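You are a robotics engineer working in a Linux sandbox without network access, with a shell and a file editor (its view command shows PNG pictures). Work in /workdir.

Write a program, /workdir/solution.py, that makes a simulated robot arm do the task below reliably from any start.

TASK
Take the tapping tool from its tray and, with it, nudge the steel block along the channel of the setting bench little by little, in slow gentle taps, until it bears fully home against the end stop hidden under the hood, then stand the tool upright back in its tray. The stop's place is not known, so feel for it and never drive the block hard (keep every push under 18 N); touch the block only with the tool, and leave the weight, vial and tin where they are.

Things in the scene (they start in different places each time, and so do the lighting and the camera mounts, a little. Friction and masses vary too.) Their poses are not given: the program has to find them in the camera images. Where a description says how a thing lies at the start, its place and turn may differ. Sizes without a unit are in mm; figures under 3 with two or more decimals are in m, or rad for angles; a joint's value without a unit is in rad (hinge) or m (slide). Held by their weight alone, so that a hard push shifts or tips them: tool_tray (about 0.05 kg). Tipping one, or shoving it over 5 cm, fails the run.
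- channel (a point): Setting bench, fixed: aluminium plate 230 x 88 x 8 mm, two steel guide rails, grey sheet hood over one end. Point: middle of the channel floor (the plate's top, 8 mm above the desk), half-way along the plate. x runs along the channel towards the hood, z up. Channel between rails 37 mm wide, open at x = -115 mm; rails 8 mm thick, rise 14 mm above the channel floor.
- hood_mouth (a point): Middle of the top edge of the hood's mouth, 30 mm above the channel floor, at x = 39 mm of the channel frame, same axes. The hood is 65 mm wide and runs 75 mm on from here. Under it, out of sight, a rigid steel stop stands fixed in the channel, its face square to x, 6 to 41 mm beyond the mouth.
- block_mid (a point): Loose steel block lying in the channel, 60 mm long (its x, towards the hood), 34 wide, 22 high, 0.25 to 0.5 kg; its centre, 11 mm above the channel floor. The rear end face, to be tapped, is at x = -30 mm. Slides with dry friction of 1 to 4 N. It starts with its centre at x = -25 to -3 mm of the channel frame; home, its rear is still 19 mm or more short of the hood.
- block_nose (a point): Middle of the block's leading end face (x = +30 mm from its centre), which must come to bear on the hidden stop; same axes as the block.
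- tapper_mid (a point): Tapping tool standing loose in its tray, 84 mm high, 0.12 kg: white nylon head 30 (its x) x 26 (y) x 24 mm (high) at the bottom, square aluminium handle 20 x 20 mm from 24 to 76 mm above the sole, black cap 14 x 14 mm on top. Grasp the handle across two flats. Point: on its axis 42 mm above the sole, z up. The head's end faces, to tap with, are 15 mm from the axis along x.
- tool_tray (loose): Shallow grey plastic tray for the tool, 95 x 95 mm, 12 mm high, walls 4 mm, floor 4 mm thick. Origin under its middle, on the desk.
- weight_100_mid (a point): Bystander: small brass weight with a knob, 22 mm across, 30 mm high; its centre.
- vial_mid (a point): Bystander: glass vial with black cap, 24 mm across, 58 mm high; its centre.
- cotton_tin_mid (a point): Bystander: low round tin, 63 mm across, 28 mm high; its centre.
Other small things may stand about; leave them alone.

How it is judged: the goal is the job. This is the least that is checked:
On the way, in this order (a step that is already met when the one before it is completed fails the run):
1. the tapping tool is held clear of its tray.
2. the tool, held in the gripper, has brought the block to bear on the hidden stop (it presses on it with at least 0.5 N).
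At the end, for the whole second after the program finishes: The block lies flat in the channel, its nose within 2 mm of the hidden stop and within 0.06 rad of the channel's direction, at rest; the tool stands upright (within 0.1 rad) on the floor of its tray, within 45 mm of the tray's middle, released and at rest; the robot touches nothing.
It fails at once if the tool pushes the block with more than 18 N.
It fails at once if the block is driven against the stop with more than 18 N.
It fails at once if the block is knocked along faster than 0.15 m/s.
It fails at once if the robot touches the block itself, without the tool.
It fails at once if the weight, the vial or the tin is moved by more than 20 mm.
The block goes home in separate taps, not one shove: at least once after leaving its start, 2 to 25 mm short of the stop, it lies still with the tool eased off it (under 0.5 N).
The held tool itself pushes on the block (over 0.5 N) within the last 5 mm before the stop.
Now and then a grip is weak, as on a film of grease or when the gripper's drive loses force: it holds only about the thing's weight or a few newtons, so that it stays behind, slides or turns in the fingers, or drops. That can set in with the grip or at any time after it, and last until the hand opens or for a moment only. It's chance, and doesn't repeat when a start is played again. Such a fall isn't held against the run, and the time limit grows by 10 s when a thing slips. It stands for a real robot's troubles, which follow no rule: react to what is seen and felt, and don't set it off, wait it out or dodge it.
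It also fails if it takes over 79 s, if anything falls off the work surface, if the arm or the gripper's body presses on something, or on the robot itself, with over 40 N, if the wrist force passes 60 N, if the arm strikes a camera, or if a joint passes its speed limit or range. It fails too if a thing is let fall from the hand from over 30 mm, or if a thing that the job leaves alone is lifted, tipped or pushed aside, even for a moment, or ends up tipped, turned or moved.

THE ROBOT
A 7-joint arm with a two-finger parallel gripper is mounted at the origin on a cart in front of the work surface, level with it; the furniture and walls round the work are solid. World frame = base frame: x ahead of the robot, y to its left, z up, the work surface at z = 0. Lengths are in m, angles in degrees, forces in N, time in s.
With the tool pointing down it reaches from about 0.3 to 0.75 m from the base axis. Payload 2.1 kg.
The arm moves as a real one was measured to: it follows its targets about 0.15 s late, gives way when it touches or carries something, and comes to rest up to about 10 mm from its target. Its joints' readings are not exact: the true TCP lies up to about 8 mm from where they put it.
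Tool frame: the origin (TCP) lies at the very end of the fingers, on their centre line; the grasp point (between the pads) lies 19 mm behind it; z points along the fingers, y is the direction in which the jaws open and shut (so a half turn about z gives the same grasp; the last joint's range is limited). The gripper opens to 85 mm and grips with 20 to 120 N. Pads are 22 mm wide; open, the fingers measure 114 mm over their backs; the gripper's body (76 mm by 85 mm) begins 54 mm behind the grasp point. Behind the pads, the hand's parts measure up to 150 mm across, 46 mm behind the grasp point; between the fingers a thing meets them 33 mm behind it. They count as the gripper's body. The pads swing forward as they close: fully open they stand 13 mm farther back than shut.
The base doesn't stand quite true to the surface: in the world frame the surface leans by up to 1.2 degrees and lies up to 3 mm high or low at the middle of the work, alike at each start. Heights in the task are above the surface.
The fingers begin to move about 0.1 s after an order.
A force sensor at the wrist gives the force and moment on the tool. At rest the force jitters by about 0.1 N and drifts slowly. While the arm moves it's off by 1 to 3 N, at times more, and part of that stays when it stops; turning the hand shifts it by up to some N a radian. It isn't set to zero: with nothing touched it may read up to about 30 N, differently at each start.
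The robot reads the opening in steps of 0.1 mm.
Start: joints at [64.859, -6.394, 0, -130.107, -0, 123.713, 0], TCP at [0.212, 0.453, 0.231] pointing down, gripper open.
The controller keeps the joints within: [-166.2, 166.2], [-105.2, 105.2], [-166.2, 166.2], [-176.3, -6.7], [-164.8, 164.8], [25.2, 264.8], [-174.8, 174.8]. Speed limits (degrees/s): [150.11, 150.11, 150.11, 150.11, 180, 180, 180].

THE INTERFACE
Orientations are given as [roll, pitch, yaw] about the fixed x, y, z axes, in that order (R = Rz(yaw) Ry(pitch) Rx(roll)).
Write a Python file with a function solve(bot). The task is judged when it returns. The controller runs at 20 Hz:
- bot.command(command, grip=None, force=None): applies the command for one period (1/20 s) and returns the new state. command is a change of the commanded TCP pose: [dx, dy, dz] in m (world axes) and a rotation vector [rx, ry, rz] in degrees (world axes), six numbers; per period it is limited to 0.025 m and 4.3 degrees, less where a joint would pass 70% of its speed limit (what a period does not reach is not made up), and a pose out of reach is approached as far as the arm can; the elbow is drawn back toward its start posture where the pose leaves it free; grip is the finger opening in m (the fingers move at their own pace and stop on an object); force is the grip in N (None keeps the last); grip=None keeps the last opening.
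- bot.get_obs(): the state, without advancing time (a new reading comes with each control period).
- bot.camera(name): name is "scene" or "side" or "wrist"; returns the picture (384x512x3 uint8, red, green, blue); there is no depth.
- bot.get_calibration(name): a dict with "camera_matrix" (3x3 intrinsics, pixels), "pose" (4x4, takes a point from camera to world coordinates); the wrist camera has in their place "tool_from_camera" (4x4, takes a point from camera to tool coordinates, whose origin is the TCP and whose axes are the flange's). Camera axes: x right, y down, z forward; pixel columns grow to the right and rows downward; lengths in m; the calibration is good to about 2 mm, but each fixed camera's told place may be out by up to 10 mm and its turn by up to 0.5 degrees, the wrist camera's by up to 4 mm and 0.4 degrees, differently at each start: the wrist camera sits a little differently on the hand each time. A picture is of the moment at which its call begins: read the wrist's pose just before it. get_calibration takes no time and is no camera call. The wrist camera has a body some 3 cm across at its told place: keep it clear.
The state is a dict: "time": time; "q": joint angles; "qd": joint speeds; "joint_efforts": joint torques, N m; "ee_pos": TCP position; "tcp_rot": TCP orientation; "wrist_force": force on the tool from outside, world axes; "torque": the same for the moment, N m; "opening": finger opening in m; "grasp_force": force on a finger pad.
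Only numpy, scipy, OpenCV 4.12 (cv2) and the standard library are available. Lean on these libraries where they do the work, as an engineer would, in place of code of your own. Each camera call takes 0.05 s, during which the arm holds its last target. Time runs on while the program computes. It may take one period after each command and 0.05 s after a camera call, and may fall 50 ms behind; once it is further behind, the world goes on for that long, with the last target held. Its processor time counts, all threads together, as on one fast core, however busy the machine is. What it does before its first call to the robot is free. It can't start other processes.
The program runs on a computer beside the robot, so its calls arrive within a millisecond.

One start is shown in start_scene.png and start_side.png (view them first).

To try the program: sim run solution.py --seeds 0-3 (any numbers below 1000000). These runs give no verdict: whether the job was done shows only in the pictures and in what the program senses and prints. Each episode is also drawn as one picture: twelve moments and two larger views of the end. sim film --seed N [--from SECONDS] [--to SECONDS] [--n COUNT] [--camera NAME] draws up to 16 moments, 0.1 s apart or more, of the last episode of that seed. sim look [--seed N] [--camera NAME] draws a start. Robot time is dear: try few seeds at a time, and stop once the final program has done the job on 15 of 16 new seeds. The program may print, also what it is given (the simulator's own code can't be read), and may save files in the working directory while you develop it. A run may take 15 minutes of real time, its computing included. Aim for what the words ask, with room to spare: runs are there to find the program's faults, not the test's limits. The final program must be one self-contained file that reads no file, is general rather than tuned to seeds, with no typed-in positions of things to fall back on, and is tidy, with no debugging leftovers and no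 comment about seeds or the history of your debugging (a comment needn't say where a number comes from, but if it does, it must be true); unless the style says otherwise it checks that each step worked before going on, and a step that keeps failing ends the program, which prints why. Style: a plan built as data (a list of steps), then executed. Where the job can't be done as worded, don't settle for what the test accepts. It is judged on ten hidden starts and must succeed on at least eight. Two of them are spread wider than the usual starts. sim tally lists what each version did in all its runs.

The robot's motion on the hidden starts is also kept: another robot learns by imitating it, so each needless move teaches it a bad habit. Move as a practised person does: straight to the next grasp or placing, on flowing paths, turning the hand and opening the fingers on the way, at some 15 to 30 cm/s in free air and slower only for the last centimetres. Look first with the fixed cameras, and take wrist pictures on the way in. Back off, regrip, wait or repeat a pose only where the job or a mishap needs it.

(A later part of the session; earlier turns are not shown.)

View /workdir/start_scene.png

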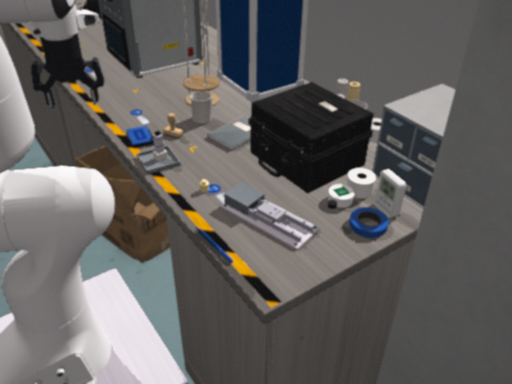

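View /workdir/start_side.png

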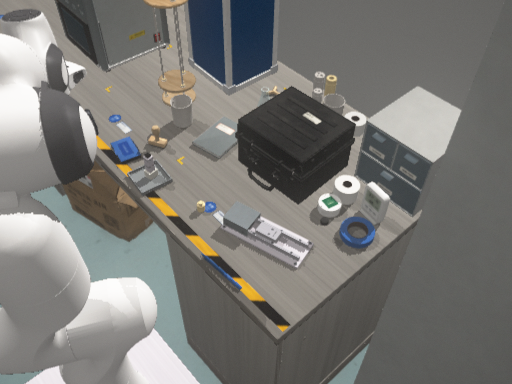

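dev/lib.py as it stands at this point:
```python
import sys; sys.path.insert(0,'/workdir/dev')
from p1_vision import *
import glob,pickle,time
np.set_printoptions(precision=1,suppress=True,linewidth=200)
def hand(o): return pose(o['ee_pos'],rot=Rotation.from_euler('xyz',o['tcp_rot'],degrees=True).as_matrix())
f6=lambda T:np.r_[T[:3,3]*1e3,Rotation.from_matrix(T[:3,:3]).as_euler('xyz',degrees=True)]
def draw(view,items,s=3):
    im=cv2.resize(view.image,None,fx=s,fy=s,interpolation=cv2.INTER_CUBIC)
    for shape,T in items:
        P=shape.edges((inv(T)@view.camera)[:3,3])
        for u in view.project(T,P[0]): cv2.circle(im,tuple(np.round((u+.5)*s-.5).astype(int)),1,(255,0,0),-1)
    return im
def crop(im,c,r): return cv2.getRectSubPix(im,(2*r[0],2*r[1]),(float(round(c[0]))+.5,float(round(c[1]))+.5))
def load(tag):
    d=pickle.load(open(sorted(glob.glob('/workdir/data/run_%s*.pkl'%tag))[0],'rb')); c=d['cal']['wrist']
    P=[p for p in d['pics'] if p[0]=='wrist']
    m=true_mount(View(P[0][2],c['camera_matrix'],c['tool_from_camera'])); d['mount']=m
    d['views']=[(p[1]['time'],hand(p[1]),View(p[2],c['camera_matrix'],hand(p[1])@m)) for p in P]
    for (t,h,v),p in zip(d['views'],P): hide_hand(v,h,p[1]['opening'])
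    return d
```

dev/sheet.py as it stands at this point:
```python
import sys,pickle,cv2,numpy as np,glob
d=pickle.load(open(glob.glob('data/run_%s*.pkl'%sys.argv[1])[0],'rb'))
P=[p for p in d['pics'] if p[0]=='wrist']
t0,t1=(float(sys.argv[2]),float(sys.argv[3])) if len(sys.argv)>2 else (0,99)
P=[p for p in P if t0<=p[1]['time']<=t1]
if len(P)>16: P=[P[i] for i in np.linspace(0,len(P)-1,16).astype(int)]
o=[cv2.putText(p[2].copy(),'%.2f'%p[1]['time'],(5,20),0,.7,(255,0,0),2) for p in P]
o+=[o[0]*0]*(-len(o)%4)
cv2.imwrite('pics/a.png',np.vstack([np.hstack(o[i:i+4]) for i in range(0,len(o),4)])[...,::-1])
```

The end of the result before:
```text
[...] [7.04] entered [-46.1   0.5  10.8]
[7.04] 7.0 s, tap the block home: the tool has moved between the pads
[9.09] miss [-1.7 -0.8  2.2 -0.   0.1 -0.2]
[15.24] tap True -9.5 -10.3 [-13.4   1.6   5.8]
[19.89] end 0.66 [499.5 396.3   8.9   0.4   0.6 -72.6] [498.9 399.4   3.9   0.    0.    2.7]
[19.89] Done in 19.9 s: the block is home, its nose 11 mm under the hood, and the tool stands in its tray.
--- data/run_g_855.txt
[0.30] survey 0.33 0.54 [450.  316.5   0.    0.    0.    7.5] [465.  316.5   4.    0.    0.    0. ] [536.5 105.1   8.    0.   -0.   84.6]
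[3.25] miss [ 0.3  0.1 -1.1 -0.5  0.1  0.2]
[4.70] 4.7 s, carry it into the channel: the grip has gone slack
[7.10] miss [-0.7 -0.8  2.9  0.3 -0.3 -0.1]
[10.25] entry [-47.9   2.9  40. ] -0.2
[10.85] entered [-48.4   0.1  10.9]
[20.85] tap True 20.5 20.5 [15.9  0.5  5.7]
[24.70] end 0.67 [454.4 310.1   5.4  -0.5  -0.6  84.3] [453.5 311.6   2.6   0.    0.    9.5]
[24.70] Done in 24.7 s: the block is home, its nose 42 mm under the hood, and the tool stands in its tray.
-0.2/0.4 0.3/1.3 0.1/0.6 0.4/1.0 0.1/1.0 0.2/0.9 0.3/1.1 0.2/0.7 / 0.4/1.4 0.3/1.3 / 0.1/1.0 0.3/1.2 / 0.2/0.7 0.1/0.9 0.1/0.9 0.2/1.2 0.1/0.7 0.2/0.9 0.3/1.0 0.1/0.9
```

```bash
cd /workdir; cat > dev/tr.py <<'E'
from lib import *
tag,a,b=sys.argv[1],float(sys.argv[2]),float(sys.argv[3]); k=int(sys.argv[4]) if len(sys.argv)>4 else 1
d=pickle.load(open(glob.glob('data/run_%s*.pkl'%tag)[0],'rb')); L=d['log']; c=np.cumsum([l[0][:3] for l in L],0)+d['pics'][0][1]['ee_pos']; f0=L[0][2]['wrist_force']
R=[(l[2]['time'],'%.2f %s %s %s F%s op %.1f %.0f'%(l[2]['time'],((q-l[2]['ee_pos'])*1e3),l[2]['ee_pos']*1e3,l[2]['tcp_rot'],l[2]['wrist_force']-f0,l[2]['opening']*1e3,l[2]['grasp_force'])) for l,q in list(zip(L,c))[::k]]
R+=[(float(s[1:s.index(']')])+.001,'        '+s) for s in d['out'] if '   P' not in s and '   R' not in s]
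for t,s in sorted(R,key=lambda x:x[0]):
    if a<=t<=b: print(s)
E
python3 dev/tr.py g_035 7.8 15.2 2; echo; python3 dev/tr.py g_855 4.5 6.5 2;  echo; python3 dev/tr.py g_130 20.5 22.2 2; grep held data/run_g_813.txt | head -22
```

```bash
cd /workdir; python3 dev/tr.py g_035 31.8 36.5 2; python3 dev/sheet.py g_035 8 37
```

View /workdir/pics/a.png

```text
7.88 [ 4.5 -2.8  2. ] [450.9 -15.1  50.8] [179.8   0.8 -11.5] F[-0.  -0.8 -0.9] op 19.2 69
7.97 [ 3.9 -6.   2. ] [450.9 -15.1  50.9] [179.9   0.8 -11.7] F[-0.3 -0.5 -0.8] op 19.2 69
        [8.12] held 0.40 [-0.7 -2.1 -0.7 -2.   0.6  0.2] 19.2 68.9
        [8.12] bench 5 [460.8  28.1   4.4   0.8   0.4  78.8] -28.6
        [8.12] tap False -27.7 -28.6 [-33.    2.4   6.4]
8.12 [ 4.7 -0.8  2. ] [450.8 -19.5  50.9] [179.9   0.8 -12.3] F[-0.4 -1.  -1.1] op 19.2 69
8.22 [5.1 1.1 1.9] [450.9 -20.3  50.9] [179.9   0.8 -12.4] F[-0.1 -1.2 -1.2] op 19.2 69
8.32 [5.6 1.9 1.6] [451.  -18.8  50.9] [179.9   0.8 -12.3] F[-0.3 -1.2 -1.6] op 19.2 69
8.43 [4.6 1.4 0.9] [452.3 -16.   51.2] [179.9   0.5 -11.8] F[-0.4 -0.6 -1.3] op 19.2 69
8.53 [2.7 1.4 0.6] [454.  -13.8  51.2] [179.7  -0.1 -11.4] F[-0.2 -1.  -0.9] op 19.2 69
8.62 [2.3 1.8 1.3] [454.1 -11.8  50.3] [179.5  -0.5 -11.2] F[-0.1 -1.2 -0.8] op 19.2 69
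8.72 [2.8 2.  2.4] [453.6  -9.9  49.4] [179.4  -0.7 -11.1] F[-0.1 -1.5 -1.2] op 19.2 69
8.82 [ 1.8 -1.2  3.3] [453.7  -7.9  48.9] [179.3  -1.  -11.2] F[-0.1 -1.2 -1.2] op 19.2 69
8.93 [ 0.8 -5.4  4.3] [453.7  -6.8  48.5] [179.3  -1.2 -11.3] F[-0.2 -0.7 -1.2] op 19.2 69
9.03 [ 1.6 -4.7  5.4] [453.4  -8.4  48. ] [179.3  -1.3 -11.5] F[-0.1 -0.3 -1.3] op 19.2 69
        [9.12] held 0.48 [-0.9 -4.1 -0.3 -3.2  0.7  0.1] 19.2 68.9
        [9.12] bench 5 [461.3  28.1   3.3   0.9  -0.3  79. ] -20.1
        [9.12] tap False -20.4 -20.1 [-25.    2.8   4.7]
        [9.12] 9.1 s, tap the block home: the tool has moved between the pads
        [9.12] == find a footing
9.18 [ 1.6 -0.9  6.3] [453.3 -12.5  47.9] [179.3  -1.3 -12. ] F[ 0.1 -1.2 -1.4] op 19.2 69
        [9.28] held 0.49 [-0.3 -4.9 -0.3 -3.9  0.3  0.3] 19.2 68.9
9.32 [ 1.6 -1.3  6.7] [453.4 -12.4  48. ] [179.3  -1.3 -12. ] F[-0.  -0.8 -1.2] op 19.2 69
9.43 [ 2.7 -2.8  6.1] [453.6 -11.8  48.3] [179.4  -1.4 -11.9] F[-0.3 -0.8 -1.3] op 19.2 69
9.53 [ 3.5 -4.3  4.2] [454.  -12.1  48.6] [179.4  -1.4 -12. ] F[-0.4 -0.6 -1.1] op 19.2 69
9.62 [ 2.1 -4.5  1.9] [455.4 -13.5  49. ] [179.5  -1.8 -12.1] F[-0.3 -0.3 -0.8] op 19.2 69
9.72 [ 0.1 -3.   1. ] [455.9 -15.6  48.5] [179.6  -2.2 -12.1] F[-0.2 -0.9 -1.1] op 19.2 69
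        [9.78] == touch down
        [9.78]    D 4.4 [0. 0. 0.]
        [9.82]    D 3.5 [-0.1 -0.2  0.3]
9.82 [ 0.3 -1.1  1.9] [454.5 -17.2  46.8] [179.6  -2.6 -11.9] F[-0.2 -1.2 -1. ] op 19.2 69
        [9.88]    D 2.6 [0.1 0.  0.1]
9.93 [ 3.3 -0.6  1.8] [452.7 -17.4  45.1] [179.7  -2.8 -11.8] F[-1.  -2.3  4.2] op 19.3 70
        [9.93]    D 1.8 [-0.9 -1.3  5.4]
        [9.93] == let go
10.03 [ 1.4 -1.   2.9] [453.7 -16.8  45.2] [179.8  -3.1 -11.7] F[-0.2 -0.8  0.2] op 19.2 69
10.12 [ 1.6 -1.9  2.8] [453.8 -16.   45.1] [179.8  -3.2 -11.6] F[-0.2 -0.6  0.1] op 32.5 0
        [10.18] == settle on the handle
10.22 [ 1.7 -2.5  2.6] [454.  -15.7  45.1] [179.8  -3.3 -11.5] F[-0.3 -0.7  0.1] op 47.5 0
        [10.32] tool 0.55 0.42 [ 456.3  -16.9    5.3    0.3    0.6 -100.7]
10.38 [ 1.9 -2.3  2.5] [453.9 -16.2  45.1] [179.8  -3.3 -11.5] F[-0.4 -1.  -0. ] op 55.1 0
10.47 [ 2.4 -1.9  3. ] [453.9 -16.6  45. ] [179.8  -3.3 -11.5] F[-0.2 -0.9 -0.2] op 55.1 0
10.57 [ 3.2 -1.5  3.8] [454.2 -16.8  45.2] [179.8  -3.3 -11.5] F[-0.6 -0.8 -0. ] op 55.1 0
10.68 [ 1.6 -0.9  2.8] [456.2 -17.3  46.6] [179.8  -3.3 -11.2] F[-0.8 -0.7  0.2] op 55.1 0
10.78 [-0.4  0.4  0.2] [457.9 -18.2  49. ] [179.7  -2.7 -10.9] F[-0.3 -1.1  0.2] op 55.1 0
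        [10.82] miss [ 2.5  1.2 -2.7 -0.3  2.5  0.1]
        [10.82] == grip the tool
10.88 [-1.9  1.6 -2.3] [458.7 -18.7  50.6] [179.6  -2.2 -10.8] F[-0.  -1.   0.1] op 55.1 0
10.97 [-1.2  2.1 -3.6] [457.3 -18.5  50.7] [179.5  -1.6 -10.7] F[ 0.2 -0.8 -0.3] op 49.1 0
11.07 [ 0.4  2.  -3.9] [455.7 -17.9  50. ] [179.5  -0.9 -10.6] F[ 0.1 -0.7 -0.1] op 34.3 0
11.18 [ 1.4  1.8 -3.3] [455.3 -17.5  49. ] [179.6  -0.4 -10.6] F[-8.5  1.8 37.1] op 19.6 38
        [11.18] 11.2 s, grip the tool: the hand has run into something
        [11.18] == search for the tool
11.28 [-2.4  1.5 -2.4] [456.6 -17.1  49.2] [179.8  -0.3 -10.7] F[-1.  -1.3  4.2] op 19.2 69
11.38 [-2.9  1.4  7. ] [455.9 -17.2  48. ] [179.8  -0.1 -10.7] F[-0.3 -0.9 -0.5] op 32.5 0
11.47 [-2.9  1.4 23.3] [455.9 -17.3  48.1] [179.8  -0.1 -10.7] F[-0.3 -1.1 -0.6] op 47.3 0
11.57 [-5.1  1.  39.8] [457.9 -17.1  53.5] [179.9  -0.1 -10.7] F[-0.4 -1.1 -2.1] op 62.1 0
11.68 [-9.3  0.2 46.7] [461.7 -16.4  69.4] [-180.    -0.4  -10.7] F[-0.1 -1.3 -1.4] op 76.1 0
11.78 [-12.6  -0.8  40.6] [464.6 -15.5  94.4] [-179.7   -0.7  -10.7] F[-0.5 -1.7 -1.8] op 84.9 0
11.88 [-12.9  -1.9  25.4] [464.  -14.6 121. ] [-179.4   -0.9  -10.7] F[-0.5 -0.4  0.4] op 85.0 0
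11.97 [-10.2  -3.2   8.8] [460.4 -14.  141.4] [-179.3   -0.8  -10.7] F[ 0.1 -0.3  1.5] op 85.0 0
12.07 [-4.5 -4.7 -1.1] [456.7 -13.6 151.4] [-179.2   -0.6  -10.7] F[-0.4 -0.7  0.9] op 85.0 0
12.18 [-1.2 -5.3 -2.9] [455.  -14.  152.3] [-179.4   -0.3  -10.6] F[-0.3 -0.8 -0.2] op 85.0 0
12.28 [ 0.6 -5.  -1.9] [454.3 -14.9 150.8] [-179.5   -0.2  -10.5] F[ 0.2 -1.  -0. ] op 85.0 0
        [12.49] dropped 0.55 [458.2 -19.4   3.3  -0.1  -0.3  79.3] 0
        [12.49] == fly to the tool
12.54 [ 3.3 -3.8  0.4] [453.9 -16.2 148.9] [-179.8    0.   -10.4] F[-0.2 -1.  -0.2] op 85.0 0
12.64 [ 6.4 -4.4 -2.4] [454.7 -16.2 149.4] [-179.8   -0.   -10.4] F[-0.2 -0.6 -0.2] op 85.0 0
        [12.79] tool 0.51 0.44 [458.2 -19.6   2.    0.1  -0.3  79.6]
12.79 [ 6.  -5.1 -8.8] [457.  -16.8 148.8] [-179.8   -0.   -10.4] F[-0.3 -0.8  0.6] op 85.0 0
        [12.94] tool 0.51 0.48 [458.5 -19.3   1.5  -0.   -0.5  80.1]
12.94 [ 4.3 -3.6 -4.2] [456.3 -18.3 142.6] [-180.     0.7  -10.6] F[-0.5 -0.8  0.1] op 85.0 0
        [13.09] tool 0.53 0.45 [458.2 -19.2   2.5  -0.   -0.4  79.8]
13.09 [ 4.8 -2.9 -0.1] [455.3 -18.8 138.2] [179.9   1.2 -10.7] F[-0.2 -0.9 -0.2] op 85.0 0
13.19 [ 6.  -3.  -0.3] [455.8 -18.7 138.3] [180.    1.1 -10.6] F[-0.1 -1.  -0.3] op 85.0 0
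        [13.29] == settle on the handle
13.29 [ 6.6 -3.1 -2.7] [457.5 -18.6 138.7] [-180.     0.7  -10.6] F[ 0.2 -1.1 -0.1] op 85.0 0
        [13.44] tool 0.52 0.48 [458.2 -19.3   2.5  -0.   -0.4  80.1]
13.44 [  5.   -3.  -10.8] [459.8 -18.7 138.3] [-179.9    0.2  -10.6] F[ 0.1 -1.2  0.4] op 79.4 0
        [13.59] tool 0.48 0.42 [458.3 -19.2   1.8  -0.   -0.4  80.3]
13.59 [  4.8  -2.9 -19.1] [459.3 -18.7 131.1] [-179.9    0.   -10.6] F[ 0.1 -1.2 -0.3] op 58.5 0
        [13.74] tool 0.54 0.45 [458.1 -18.7   2.6   0.1  -0.5  79.9]
13.74 [  6.2  -2.7 -23.3] [457.7 -18.7 115.3] [180.    0.1 -10.6] F[ 0.1 -1.6 -0.4] op 55.1 0
        [13.89] tool 0.58 0.48 [458.  -18.2   3.9  -0.3  -0.6  80.2]
13.89 [  7.1  -2.3 -22.6] [456.9 -18.8  94.7] [179.9   0.3 -10.5] F[-0.5 -1.  -1.2] op 55.1 0
13.99 [  7.2  -1.8 -19.4] [456.9 -18.9  80.8] [179.8   0.4 -10.4] F[-0.3 -0.9 -0.9] op 55.1 0
14.09 [  6.7  -1.3 -14.5] [457.3 -19.   68.1] [179.7   0.3 -10.3] F[-0.4 -0.7 -0. ] op 55.1 0
14.19 [ 5.9 -0.8 -9. ] [457.8 -19.1  57.9] [179.7   0.3 -10.2] F[-0.1 -1.1  0.3] op 55.1 0
14.29 [ 4.5 -0.5 -4.2] [458.2 -19.   51. ] [179.7   0.2  -9.9] F[-0.3 -0.9 -0.1] op 55.1 0
        [14.39] miss [ 0.7  0.7 -1.7 -0.3 -0.2 -0. ]
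        [14.39] == grip the tool
14.39 [ 2.2 -0.  -1.2] [458.6 -19.1  47.6] [179.7   0.2  -9.8] F[-0.1 -0.7 -0.4] op 55.1 0
14.49 [ 1.2  0.3 -0.4] [458.3 -19.   46.7] [179.7   0.1  -9.7] F[-0.3 -1.   0.1] op 55.1 0
14.59 [ 1.7  0.4 -0.1] [457.6 -18.9  46.2] [179.7   0.2  -9.7] F[ 0.1 -0.8 -0.1] op 41.8 0
14.69 [2.5 0.5 0.3] [457.1 -18.8  45.8] [179.7   0.2  -9.7] F[-0.2 -0.9 -0.1] op 26.7 0
        [14.74] 14.7 s, grip the tool: the hand has run into something
        [14.74] == search for the tool
14.79 [1.8 0.4 0.5] [456.9 -18.5  45.9] [179.7   0.2  -9.7] F[-1.1 -1.7  6.5] op 19.3 70
14.89 [-0.3  0.6  4.8] [456.8 -18.6  45.8] [179.7   0.2  -9.7] F[-0.2 -0.9  0.5] op 25.1 0
14.99 [-0.3  0.7 16.9] [456.6 -18.7  45.8] [179.7   0.2  -9.7] F[-0.3 -1.1 -0.2] op 40.0 0
15.09 [-2.5  0.9 32.8] [458.7 -18.9  49.2] [179.8  -0.2  -9.7] F[-0.1 -1.  -0.6] op 54.8 0
15.19 [-8.   0.9 43.9] [463.5 -19.   60.8] [179.9  -1.2  -9.7] F[ 0.4 -0.3 -1.6] op 69.3 0

        [4.50] held 0.70 [ 0.1  0.1  0.3 -0.1 -0.1 -0.1] 19.2 68.5
4.55 [ -7.1 -10.   21.6] [470.6 314.6  88.1] [-179.2   -1.1    5.4] F[ 0.1 -0.7 -0.8] op 19.2 68
4.70 [ -1.4 -17.1   8.2] [468.5 309.3 106.5] [-179.3   -0.5    4.9] F[ 0.1 -0.8  0.4] op 19.2 68
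        [4.70] held 0.69 [ 0.1  0.2  0.2  0.  -0.1 -0. ] 19.2 5
        [4.70] 4.7 s, carry it into the channel: the grip has gone slack
        [4.70] == find a footing
4.85 [-4.   2.5  0.8] [470.4 300.4 112.5] [-179.6   -0.1    4.3] F[ 1.7 -2.1 -0.5] op 19.2 68
        [4.85] held 0.71 [ 0.1 -0.   0.3 -0.1 -0.1 -0.2] 19.2 5
4.95 [-3.1  3.5  0.8] [468.8 301.8 112.1] [-179.6    0.     4.4] F[ 0.9 -1.3 -1.1] op 19.2 68
5.05 [-0.6  2.2  1. ] [465.8 306.2 111.9] [-179.6    0.1    4.5] F[ 0.6 -1.  -1. ] op 19.2 68
5.15 [1.7 1.  1.3] [463.5 309.6 111.8] [-179.6    0.1    4.6] F[ 0.8 -0.8 -1.4] op 19.2 68
5.25 [ 3.6 -0.8  1.3] [462.5 311.6 111.9] [-179.6    0.1    4.5] F[ 0.4 -1.  -1.5] op 19.2 68
5.35 [ 6.6 -0.8 -1. ] [463.  312.3 112.5] [-179.5    0.     4.4] F[ 0.6 -0.9 -1.3] op 19.2 68
5.45 [  5.9  -0.6 -10.4] [465.  312.1 112.7] [-179.5   -0.     4.2] F[ 0.9 -1.  -0.5] op 19.2 68
5.55 [  4.2   0.7 -23.2] [466.5 310.7 109.2] [-179.6    0.2    4.1] F[ 1.3 -1.2  1.4] op 19.2 68
5.65 [  6.4   4.2 -30.2] [464.  307.6  97.9] [179.8   1.1   4. ] F[ 0.8 -0.6  0.5] op 19.2 68
5.75 [  8.6   6.6 -26.7] [461.9 305.9  80.4] [179.2   1.7   4. ] F[-0.1 -0.9 -0.1] op 19.2 68
5.85 [  8.7   7.1 -13.4] [462.2 306.4  60.9] [179.    1.7   4.1] F[ 0.1 -1.2 -1.8] op 19.2 68
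        [5.90] == touch down
        [5.90]    D 7.9 [0. 0. 0.]
5.95 [6.5 6.  0.7] [463.7 307.7  46.2] [179.1   1.3   4.2] F[ 0.7 -0.6 -2.2] op 19.2 68
        [5.95]    D 1.5 [-0.1  0.1  0.1]
        [6.00]    D 1.3 [0.5 0.3 2.4]
6.05 [ 2.3  4.  -1.1] [467.4 310.   46.5] [179.5   0.6   4.2] F[ 1.1 -0.8 -0.8] op 19.2 69
        [6.05]    D 1.9 [ 0.3 -0.1  1.5]
        [6.10]    D 1.7 [-0.1 -0.2  1.6]
6.15 [ 1.   3.5 -2.1] [467.9 310.5  45.9] [179.8   0.4   4.2] F[ 0.8 -0.8 -1. ] op 19.2 69
        [6.15]    D 1.2 [-0.  -0.1  1.3]
        [6.20]    D 0.5 [-0.5 -0.3  2.7]
        [6.20] == let go
6.25 [-1.3  2.1 -0.7] [467.5 310.4  45. ] [179.9   0.3   4.1] F[-0.6 -2.4  5.9] op 19.2 69
6.35 [-1.6  2.  -0.6] [467.1 310.2  44.6] [180.    0.4   4.1] F[ 0.6 -0.9  0.8] op 25.1 0
6.45 [-0.1  2.6  0.9] [465.2 309.6  43.2] [180.    0.5   4.1] F[ 0.4 -1.3  0.1] op 39.9 0
        [6.45] == settle on the handle

        [20.58] held 0.79 [-0.1 -0.1  0.8  0.3  0.1  0.1] 19.2 5
        [20.58] 20.6 s, carry it to the tray: the grip has gone slack
        [20.58] == find a footing
20.63 [-4.9  4.   3.6] [491.3 181.  111.1] [179.1   0.   11.6] F[-0.1  0.4  0. ] op 19.2 70
        [20.73] held 0.78 [-0.2 -0.   0.6  0.2  0.2  0. ] 19.2 5
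20.78 [-3.4 -2.9  0.8] [489.2 186.8 113.4] [179.2   0.3  12.1] F[-0.9  1.7 -1.6] op 19.2 70
20.88 [-3.1 -3.9  1.1] [488.7 184.9 113.1] [179.1   0.5  11.9] F[-0.7  1.7 -1. ] op 19.2 70
20.98 [-2.8 -4.8  1.8] [488.9 182.7 112.6] [179.1   0.6  11.7] F[-0.9  1.4 -0.8] op 19.2 70
21.08 [-2.2 -3.3  2.9] [489.  179.8 112. ] [179.    0.7  11.4] F[-0.9  1.9 -1.1] op 19.2 70
21.18 [-0.5  0.1  3.5] [489.4 177.3 111.6] [179.    0.8  11.1] F[-0.7  1.  -1.2] op 19.2 70
21.28 [ 1.6  1.9 -1.1] [489.7 176.5 111.6] [179.    0.8  11. ] F[-0.5  1.4 -1.2] op 19.2 70
21.38 [  2.1   2.2 -14.1] [489.7 176.5 111.5] [179.    0.8  11. ] F[-0.7  1.8 -0.6] op 19.2 70
21.48 [  4.1   3.  -27.9] [487.9 175.9 107.3] [178.9   1.2  10.9] F[-1.   1.2  0.5] op 19.2 70
21.58 [  6.9   3.9 -31.4] [485.8 175.2  94.4] [178.9   1.5  10.8] F[-1.5  0.9  0.3] op 19.2 70
21.68 [  8.8   4.4 -21.3] [484.6 175.   74.7] [178.9   1.6  10.8] F[-1.   2.3 -0.8] op 19.2 70
        [21.78] == touch down
        [21.78]    D 8.6 [0. 0. 0.]
21.78 [ 8.7  4.  -5.2] [485.2 175.6  56.5] [179.    1.5  10.8] F[-0.9  1.2 -2.4] op 19.2 70
        [21.83]    D 2.3 [ 0.1  0.6 -0.7]
        [21.88]    D 2.1 [0.7 0.6 3. ]
        [21.88] == let go
21.88 [5.1 2.7 0.4] [488.4 176.6  50. ] [179.1   0.9  10.7] F[-0.2  1.8  0.6] op 19.2 70
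21.98 [1.6 1.4 0.3] [490.2 177.3  50.7] [179.1   0.6  10.7] F[-0.8  1.3 -0.9] op 19.2 70
22.08 [1.  1.1 0.1] [490.1 177.3  50.6] [179.1   0.5  10.7] F[-0.8  1.6  0.1] op 32.5 0
        [22.13] == settle on the handle
22.18 [0.7 1.  0.1] [489.8 177.2  50.4] [179.1   0.6  10.7] F[-0.9  1.3  0.2] op 47.3 0
[3.34] held 0.67 [-0.1  0.9  0.8 -0.2  0.2  0.1] 19.2 69.6
[3.84] held 0.61 [-0.1 -0.5 -0.3 -0.5  0.1 -0. ] 19.2 69.6
[3.99] held 0.63 [ 0.   0.1  0.3  0.2 -0.   0.1] 19.2 69.5
[4.19] held 0.66 [-0.   0.2  0.4  0.3  0.   0.2] 19.2 69.5
[4.39] held 0.68 [-0.   0.2  0.5  0.4  0.   0.3] 19.2 69.5
[4.59] held 0.66 [-0.   0.2  0.3  0.3  0.   0.3] 19.2 69.6
[4.79] held 0.67 [-0.2  0.2  0.2  0.2  0.1  0.3] 19.2 69.6
[4.99] held 0.70 [-0.2  0.2  0.4  0.4  0.1  0.3] 19.2 69.5
[5.19] held 0.68 [-0.1  0.2  0.4  0.3  0.1  0.4] 19.2 69.5
[5.39] held 0.69 [-0.1  0.2  0.5  0.4  0.1  0.4] 19.7 28.9
[5.59] held 0.69 [ 0.  -0.4 -4.4 -0.1  0.   0.4] 19.0 74.3
[5.79] held 0.71 [-0.1 -0.3 -4.4  0.1  0.1  0.3] 19.0 74.4
[5.94] held 0.71 [-0.1 -0.1 -4.6  0.1  0.1  0.4] 19.0 74.5
[6.09] held 0.75 [-0.1 -0.1 -4.3  0.2  0.1  0.4] 19.0 74.5
[6.24] held 0.71 [-0.3 -0.1 -4.3  0.2  0.2  0.4] 19.0 74.5
[7.19] held 0.73 [-0.3 -0.2 -4.3  0.1  0.2  0.4] 19.0 74.5
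[9.64] held 0.72 [-0.1  0.7 -0.3  0.   0.2  0.1] 19.2 69.4
[11.04] held 0.73 [-0.1  0.1  0.   0.1  0.1  0.1] 19.2 69.4
[12.14] held 0.73 [-0.2  0.   0.2  0.1  0.1  0.2] 19.2 69.4
[13.39] held 0.74 [-0.2  0.   0.3  0.1  0.1  0.2] 19.2 69.4
[15.24] held 0.74 [-0.2  0.   0.3  0.2  0.1  0.3] 19.2 69.6
[15.74] held 0.75 [-0.1  0.   0.3  0.1  0.   0.3] 19.2 69.6
```

```text
31.82 [-4.9  3.8  4.7] [457.4   9.2  53.2] [179.7   0.5 -11.6] F[-0.1 -7.3 -0.8] op 19.2 70
31.92 [-5.6 -0.8  4.7] [457.3   9.1  53.1] [179.7   0.6 -11.6] F[-0.2 -4.6 -0.9] op 19.2 69
32.02 [-6.  -5.4  5. ] [456.7   8.9  52.8] [179.6   0.6 -11.6] F[-0.2 -1.  -1.2] op 19.2 69
32.12 [-4.1 -5.6  5.9] [455.6   8.   52.2] [179.6   0.7 -11.7] F[-0.3 -0.4 -0.9] op 19.2 69
        [32.22] held 0.63 [ 0.3 -0.   0.2 -0.1 -0.2 -0.1] 19.2 69.4
        [32.22] bench 6 [461.3  28.    5.6  -0.3   0.4  78.8] -4.2
        [32.22] tap True -3.9 -4.2 [-8.3  0.6  4.3]
        [32.22] == lift the tool out
32.27 [-3.5 -2.8  6.9] [454.9   4.4  51.7] [179.5   0.8 -12.1] F[-0.2 -1.1 -1.4] op 19.2 69
32.37 [-5.7 -3.5  9.4] [455.    4.2  51.9] [179.5   0.8 -12.2] F[-0.6 -1.8 -1.1] op 20.6 0
32.47 [-6.8 -3.9 14.5] [455.3   3.9  53.2] [179.6   0.6 -12.1] F[-0.  -0.2 -0.5] op 20.6 0
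32.57 [-7.7 -3.9 21.2] [456.    3.5  56.7] [179.6   0.3 -11.9] F[-0.6 -0.3 -1.5] op 20.6 0
32.72 [-8.8 -3.2 27.7] [456.9   2.7  69.8] [179.7  -0.  -11.7] F[-0.3 -0.5 -0.5] op 20.6 0
        [32.72] held 0.49 [  0.6  16.3 -12.6  11.8  -0.6   0. ] 20.6 70
        [32.72] 32.7 s, lift the tool out: the tool has moved between the pads
        [32.72] == find a footing
32.87 [-5.5 -3.  -2.4] [456.9   2.5  87.4] [179.7  -0.3 -11.6] F[-0.3 -0.8  1.6] op 20.6 0
        [32.87] held 0.43 [  0.8   4.1 -30.9   2.4  -0.6   0.2] 20.6 70
32.97 [-5.2 -3.1 -7.7] [456.2   2.6  89. ] [179.7  -0.2 -11.6] F[ 0.5 -0.5  0.4] op 20.6 0
33.07 [-1.5 -3.5 -7.2] [452.9   2.5  85.6] [179.6   0.3 -11.6] F[-0.2 -0.8  0.5] op 20.6 0
33.17 [ 1.2 -4.2 -6.4] [451.9   2.5  83.9] [179.6   0.5 -11.6] F[-0.1 -0.6  6.3] op 20.6 3
33.27 [ 2.8 -4.8 -6.8] [451.9   2.4  83.9] [179.6   0.4 -11.6] F[-1.1 -0.4  6.8] op 20.6 3
33.37 [ 2.8 -5.  -7.4] [453.1   2.2  83.9] [179.5   0.1 -11.4] F[-1.4  0.2  9. ] op 20.6 5
        [33.37] == touch down
        [33.37]    D 5.4 [0. 0. 0.]
        [33.42]    D 5.5 [0.1 0.3 0.4]
33.47 [ 2.7 -5.2 -7.5] [454.8   1.9  84.2] [179.5  -0.4 -11.2] F[-1.6  0.4  9.7] op 20.6 5
        [33.47]    D 5.6 [-0.1  0.2  0.7]
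        [33.52]    D 5.8 [-0.1 -0.   0.8]
33.57 [ 1.7 -5.2 -8.5] [456.6   1.5  84.5] [179.4  -0.9 -11. ] F[-1.7  0.4 10.3] op 20.6 5
        [33.57]    D 5.9 [-0.3  0.3  1.4]
        [33.62]    D 5.9 [-0.6  0.6  2.5]
        [33.62] == let go
33.67 [-2.9 -4.9 -8.3] [458.4   1.   84.6] [179.3  -1.4 -11.1] F[-2.1  1.  12.1] op 20.6 6
33.77 [-5.  -4.3 -9.5] [459.1   0.4  84.3] [179.1  -1.8 -11.2] F[-1.9 -0.7 12.2] op 26.5 6
33.87 [-4.3 -3.5 -8.9] [457.4  -0.1  82.8] [179.   -1.8 -11.4] F[-1.8 -0.1 10.5] op 41.4 5
        [33.87] == settle on the handle
34.02 [ 0.2 -3.2 -5.3] [453.1  -0.   79.4] [178.9  -1.7 -11.5] F[-2.2  1.2 11.8] op 55.1 6
        [34.02] tool 0.35 0.23 [456.9   8.4  10.4   2.4   1.7  82. ]
34.17 [ 0.6 -3.  -4.8] [453.8   0.   79.7] [179.   -1.8 -11.5] F[-1.4  0.3  8.9] op 55.1 4
        [34.17] tool 0.26 0.22 [446.   10.4  11.4   1.2   2.   79.3]
34.32 [ 1.3 -2.8 -4.2] [453.8   0.   79.7] [179.   -1.8 -11.5] F[-1.4  0.2  8.9] op 55.1 4
        [34.32] tool 0.22 0.21 [445.7  10.6  13.3   1.1  -0.   84.2]
        [34.32] 34.3 s, settle on the handle: the tool is not under the hand
        [34.32] == search for the tool
34.42 [-1.1 -2.6 -2.1] [453.8   0.   79.7] [179.   -1.8 -11.5] F[-1.2  0.3  8.4] op 55.1 4
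34.52 [-0.5 -2.4  8.4] [452.5  -0.   78.8] [179.   -1.7 -11.5] F[-0.2 -1.1 -0.3] op 68.0 0
34.62 [-0.3 -2.2 25. ] [452.5  -0.   79.1] [179.   -1.7 -11.5] F[-0.5 -0.8 -0.9] op 81.4 0
34.72 [-4.5 -2.  37.7] [456.4  -0.   86. ] [179.1  -2.4 -11.5] F[ 0.3 -0.1 -1.5] op 85.0 0
34.82 [-8.6 -0.8 37.2] [460.5  -0.5 102.4] [179.1  -2.9 -11.6] F[-0.4 -1.3 -1.3] op 85.0 0
34.92 [-9.7  1.1 23.7] [461.9  -1.3 124.3] [179.   -2.9 -11.7] F[ 0.8 -0.3  0.5] op 85.0 0
35.02 [-7.6  2.7  6.9] [460.   -1.9 143. ] [178.8  -2.4 -11.9] F[ 0.3 -0.4  1.7] op 85.0 0
35.12 [-4.   3.5 -1.2] [457.2  -1.5 151.6] [178.9  -1.7 -11.9] F[-0.2 -0.9  1.6] op 85.0 0
35.22 [-1.5  3.8 -2. ] [455.1  -0.8 151.7] [179.   -1.2 -11.9] F[-0.2 -1.2 -0.4] op 85.0 0
35.32 [ 1.3  3.5 -1.1] [453.5   0.2 150.4] [179.3  -0.7 -11.8] F[-0.3 -0.9 -0.1] op 85.0 0
35.47 [ 2.   1.8 -0.1] [454.3   1.9 149.6] [179.7  -0.4 -11.6] F[-0.  -1.1 -0.1] op 85.0 0
        [36.11] dropped 0.54 [456.1  -2.1   2.8  -0.9   0.  -15.1] 1
        [36.11] == fly to the tool
36.21 [ 1.8  0.5 -0.5] [456.5   2.3 149.3] [179.9  -0.2 -11.5] F[-0.4 -1.   0.1] op 85.0 0
36.31 [ 2.3 -1.8 -6.3] [456.9   2.2 149.4] [179.9  -0.2 -11.5] F[-0.5 -1.   0.2] op 85.0 0
        [36.41] tool 0.51 0.43 [455.7  -2.4   1.9  -1.1   0.4 -15.4]
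36.46 [ 2.6 -2.2 -8. ] [455.9   0.7 146.2] [179.9   0.2 -11.6] F[-0.4 -1.1  0.3] op 85.0 0
```

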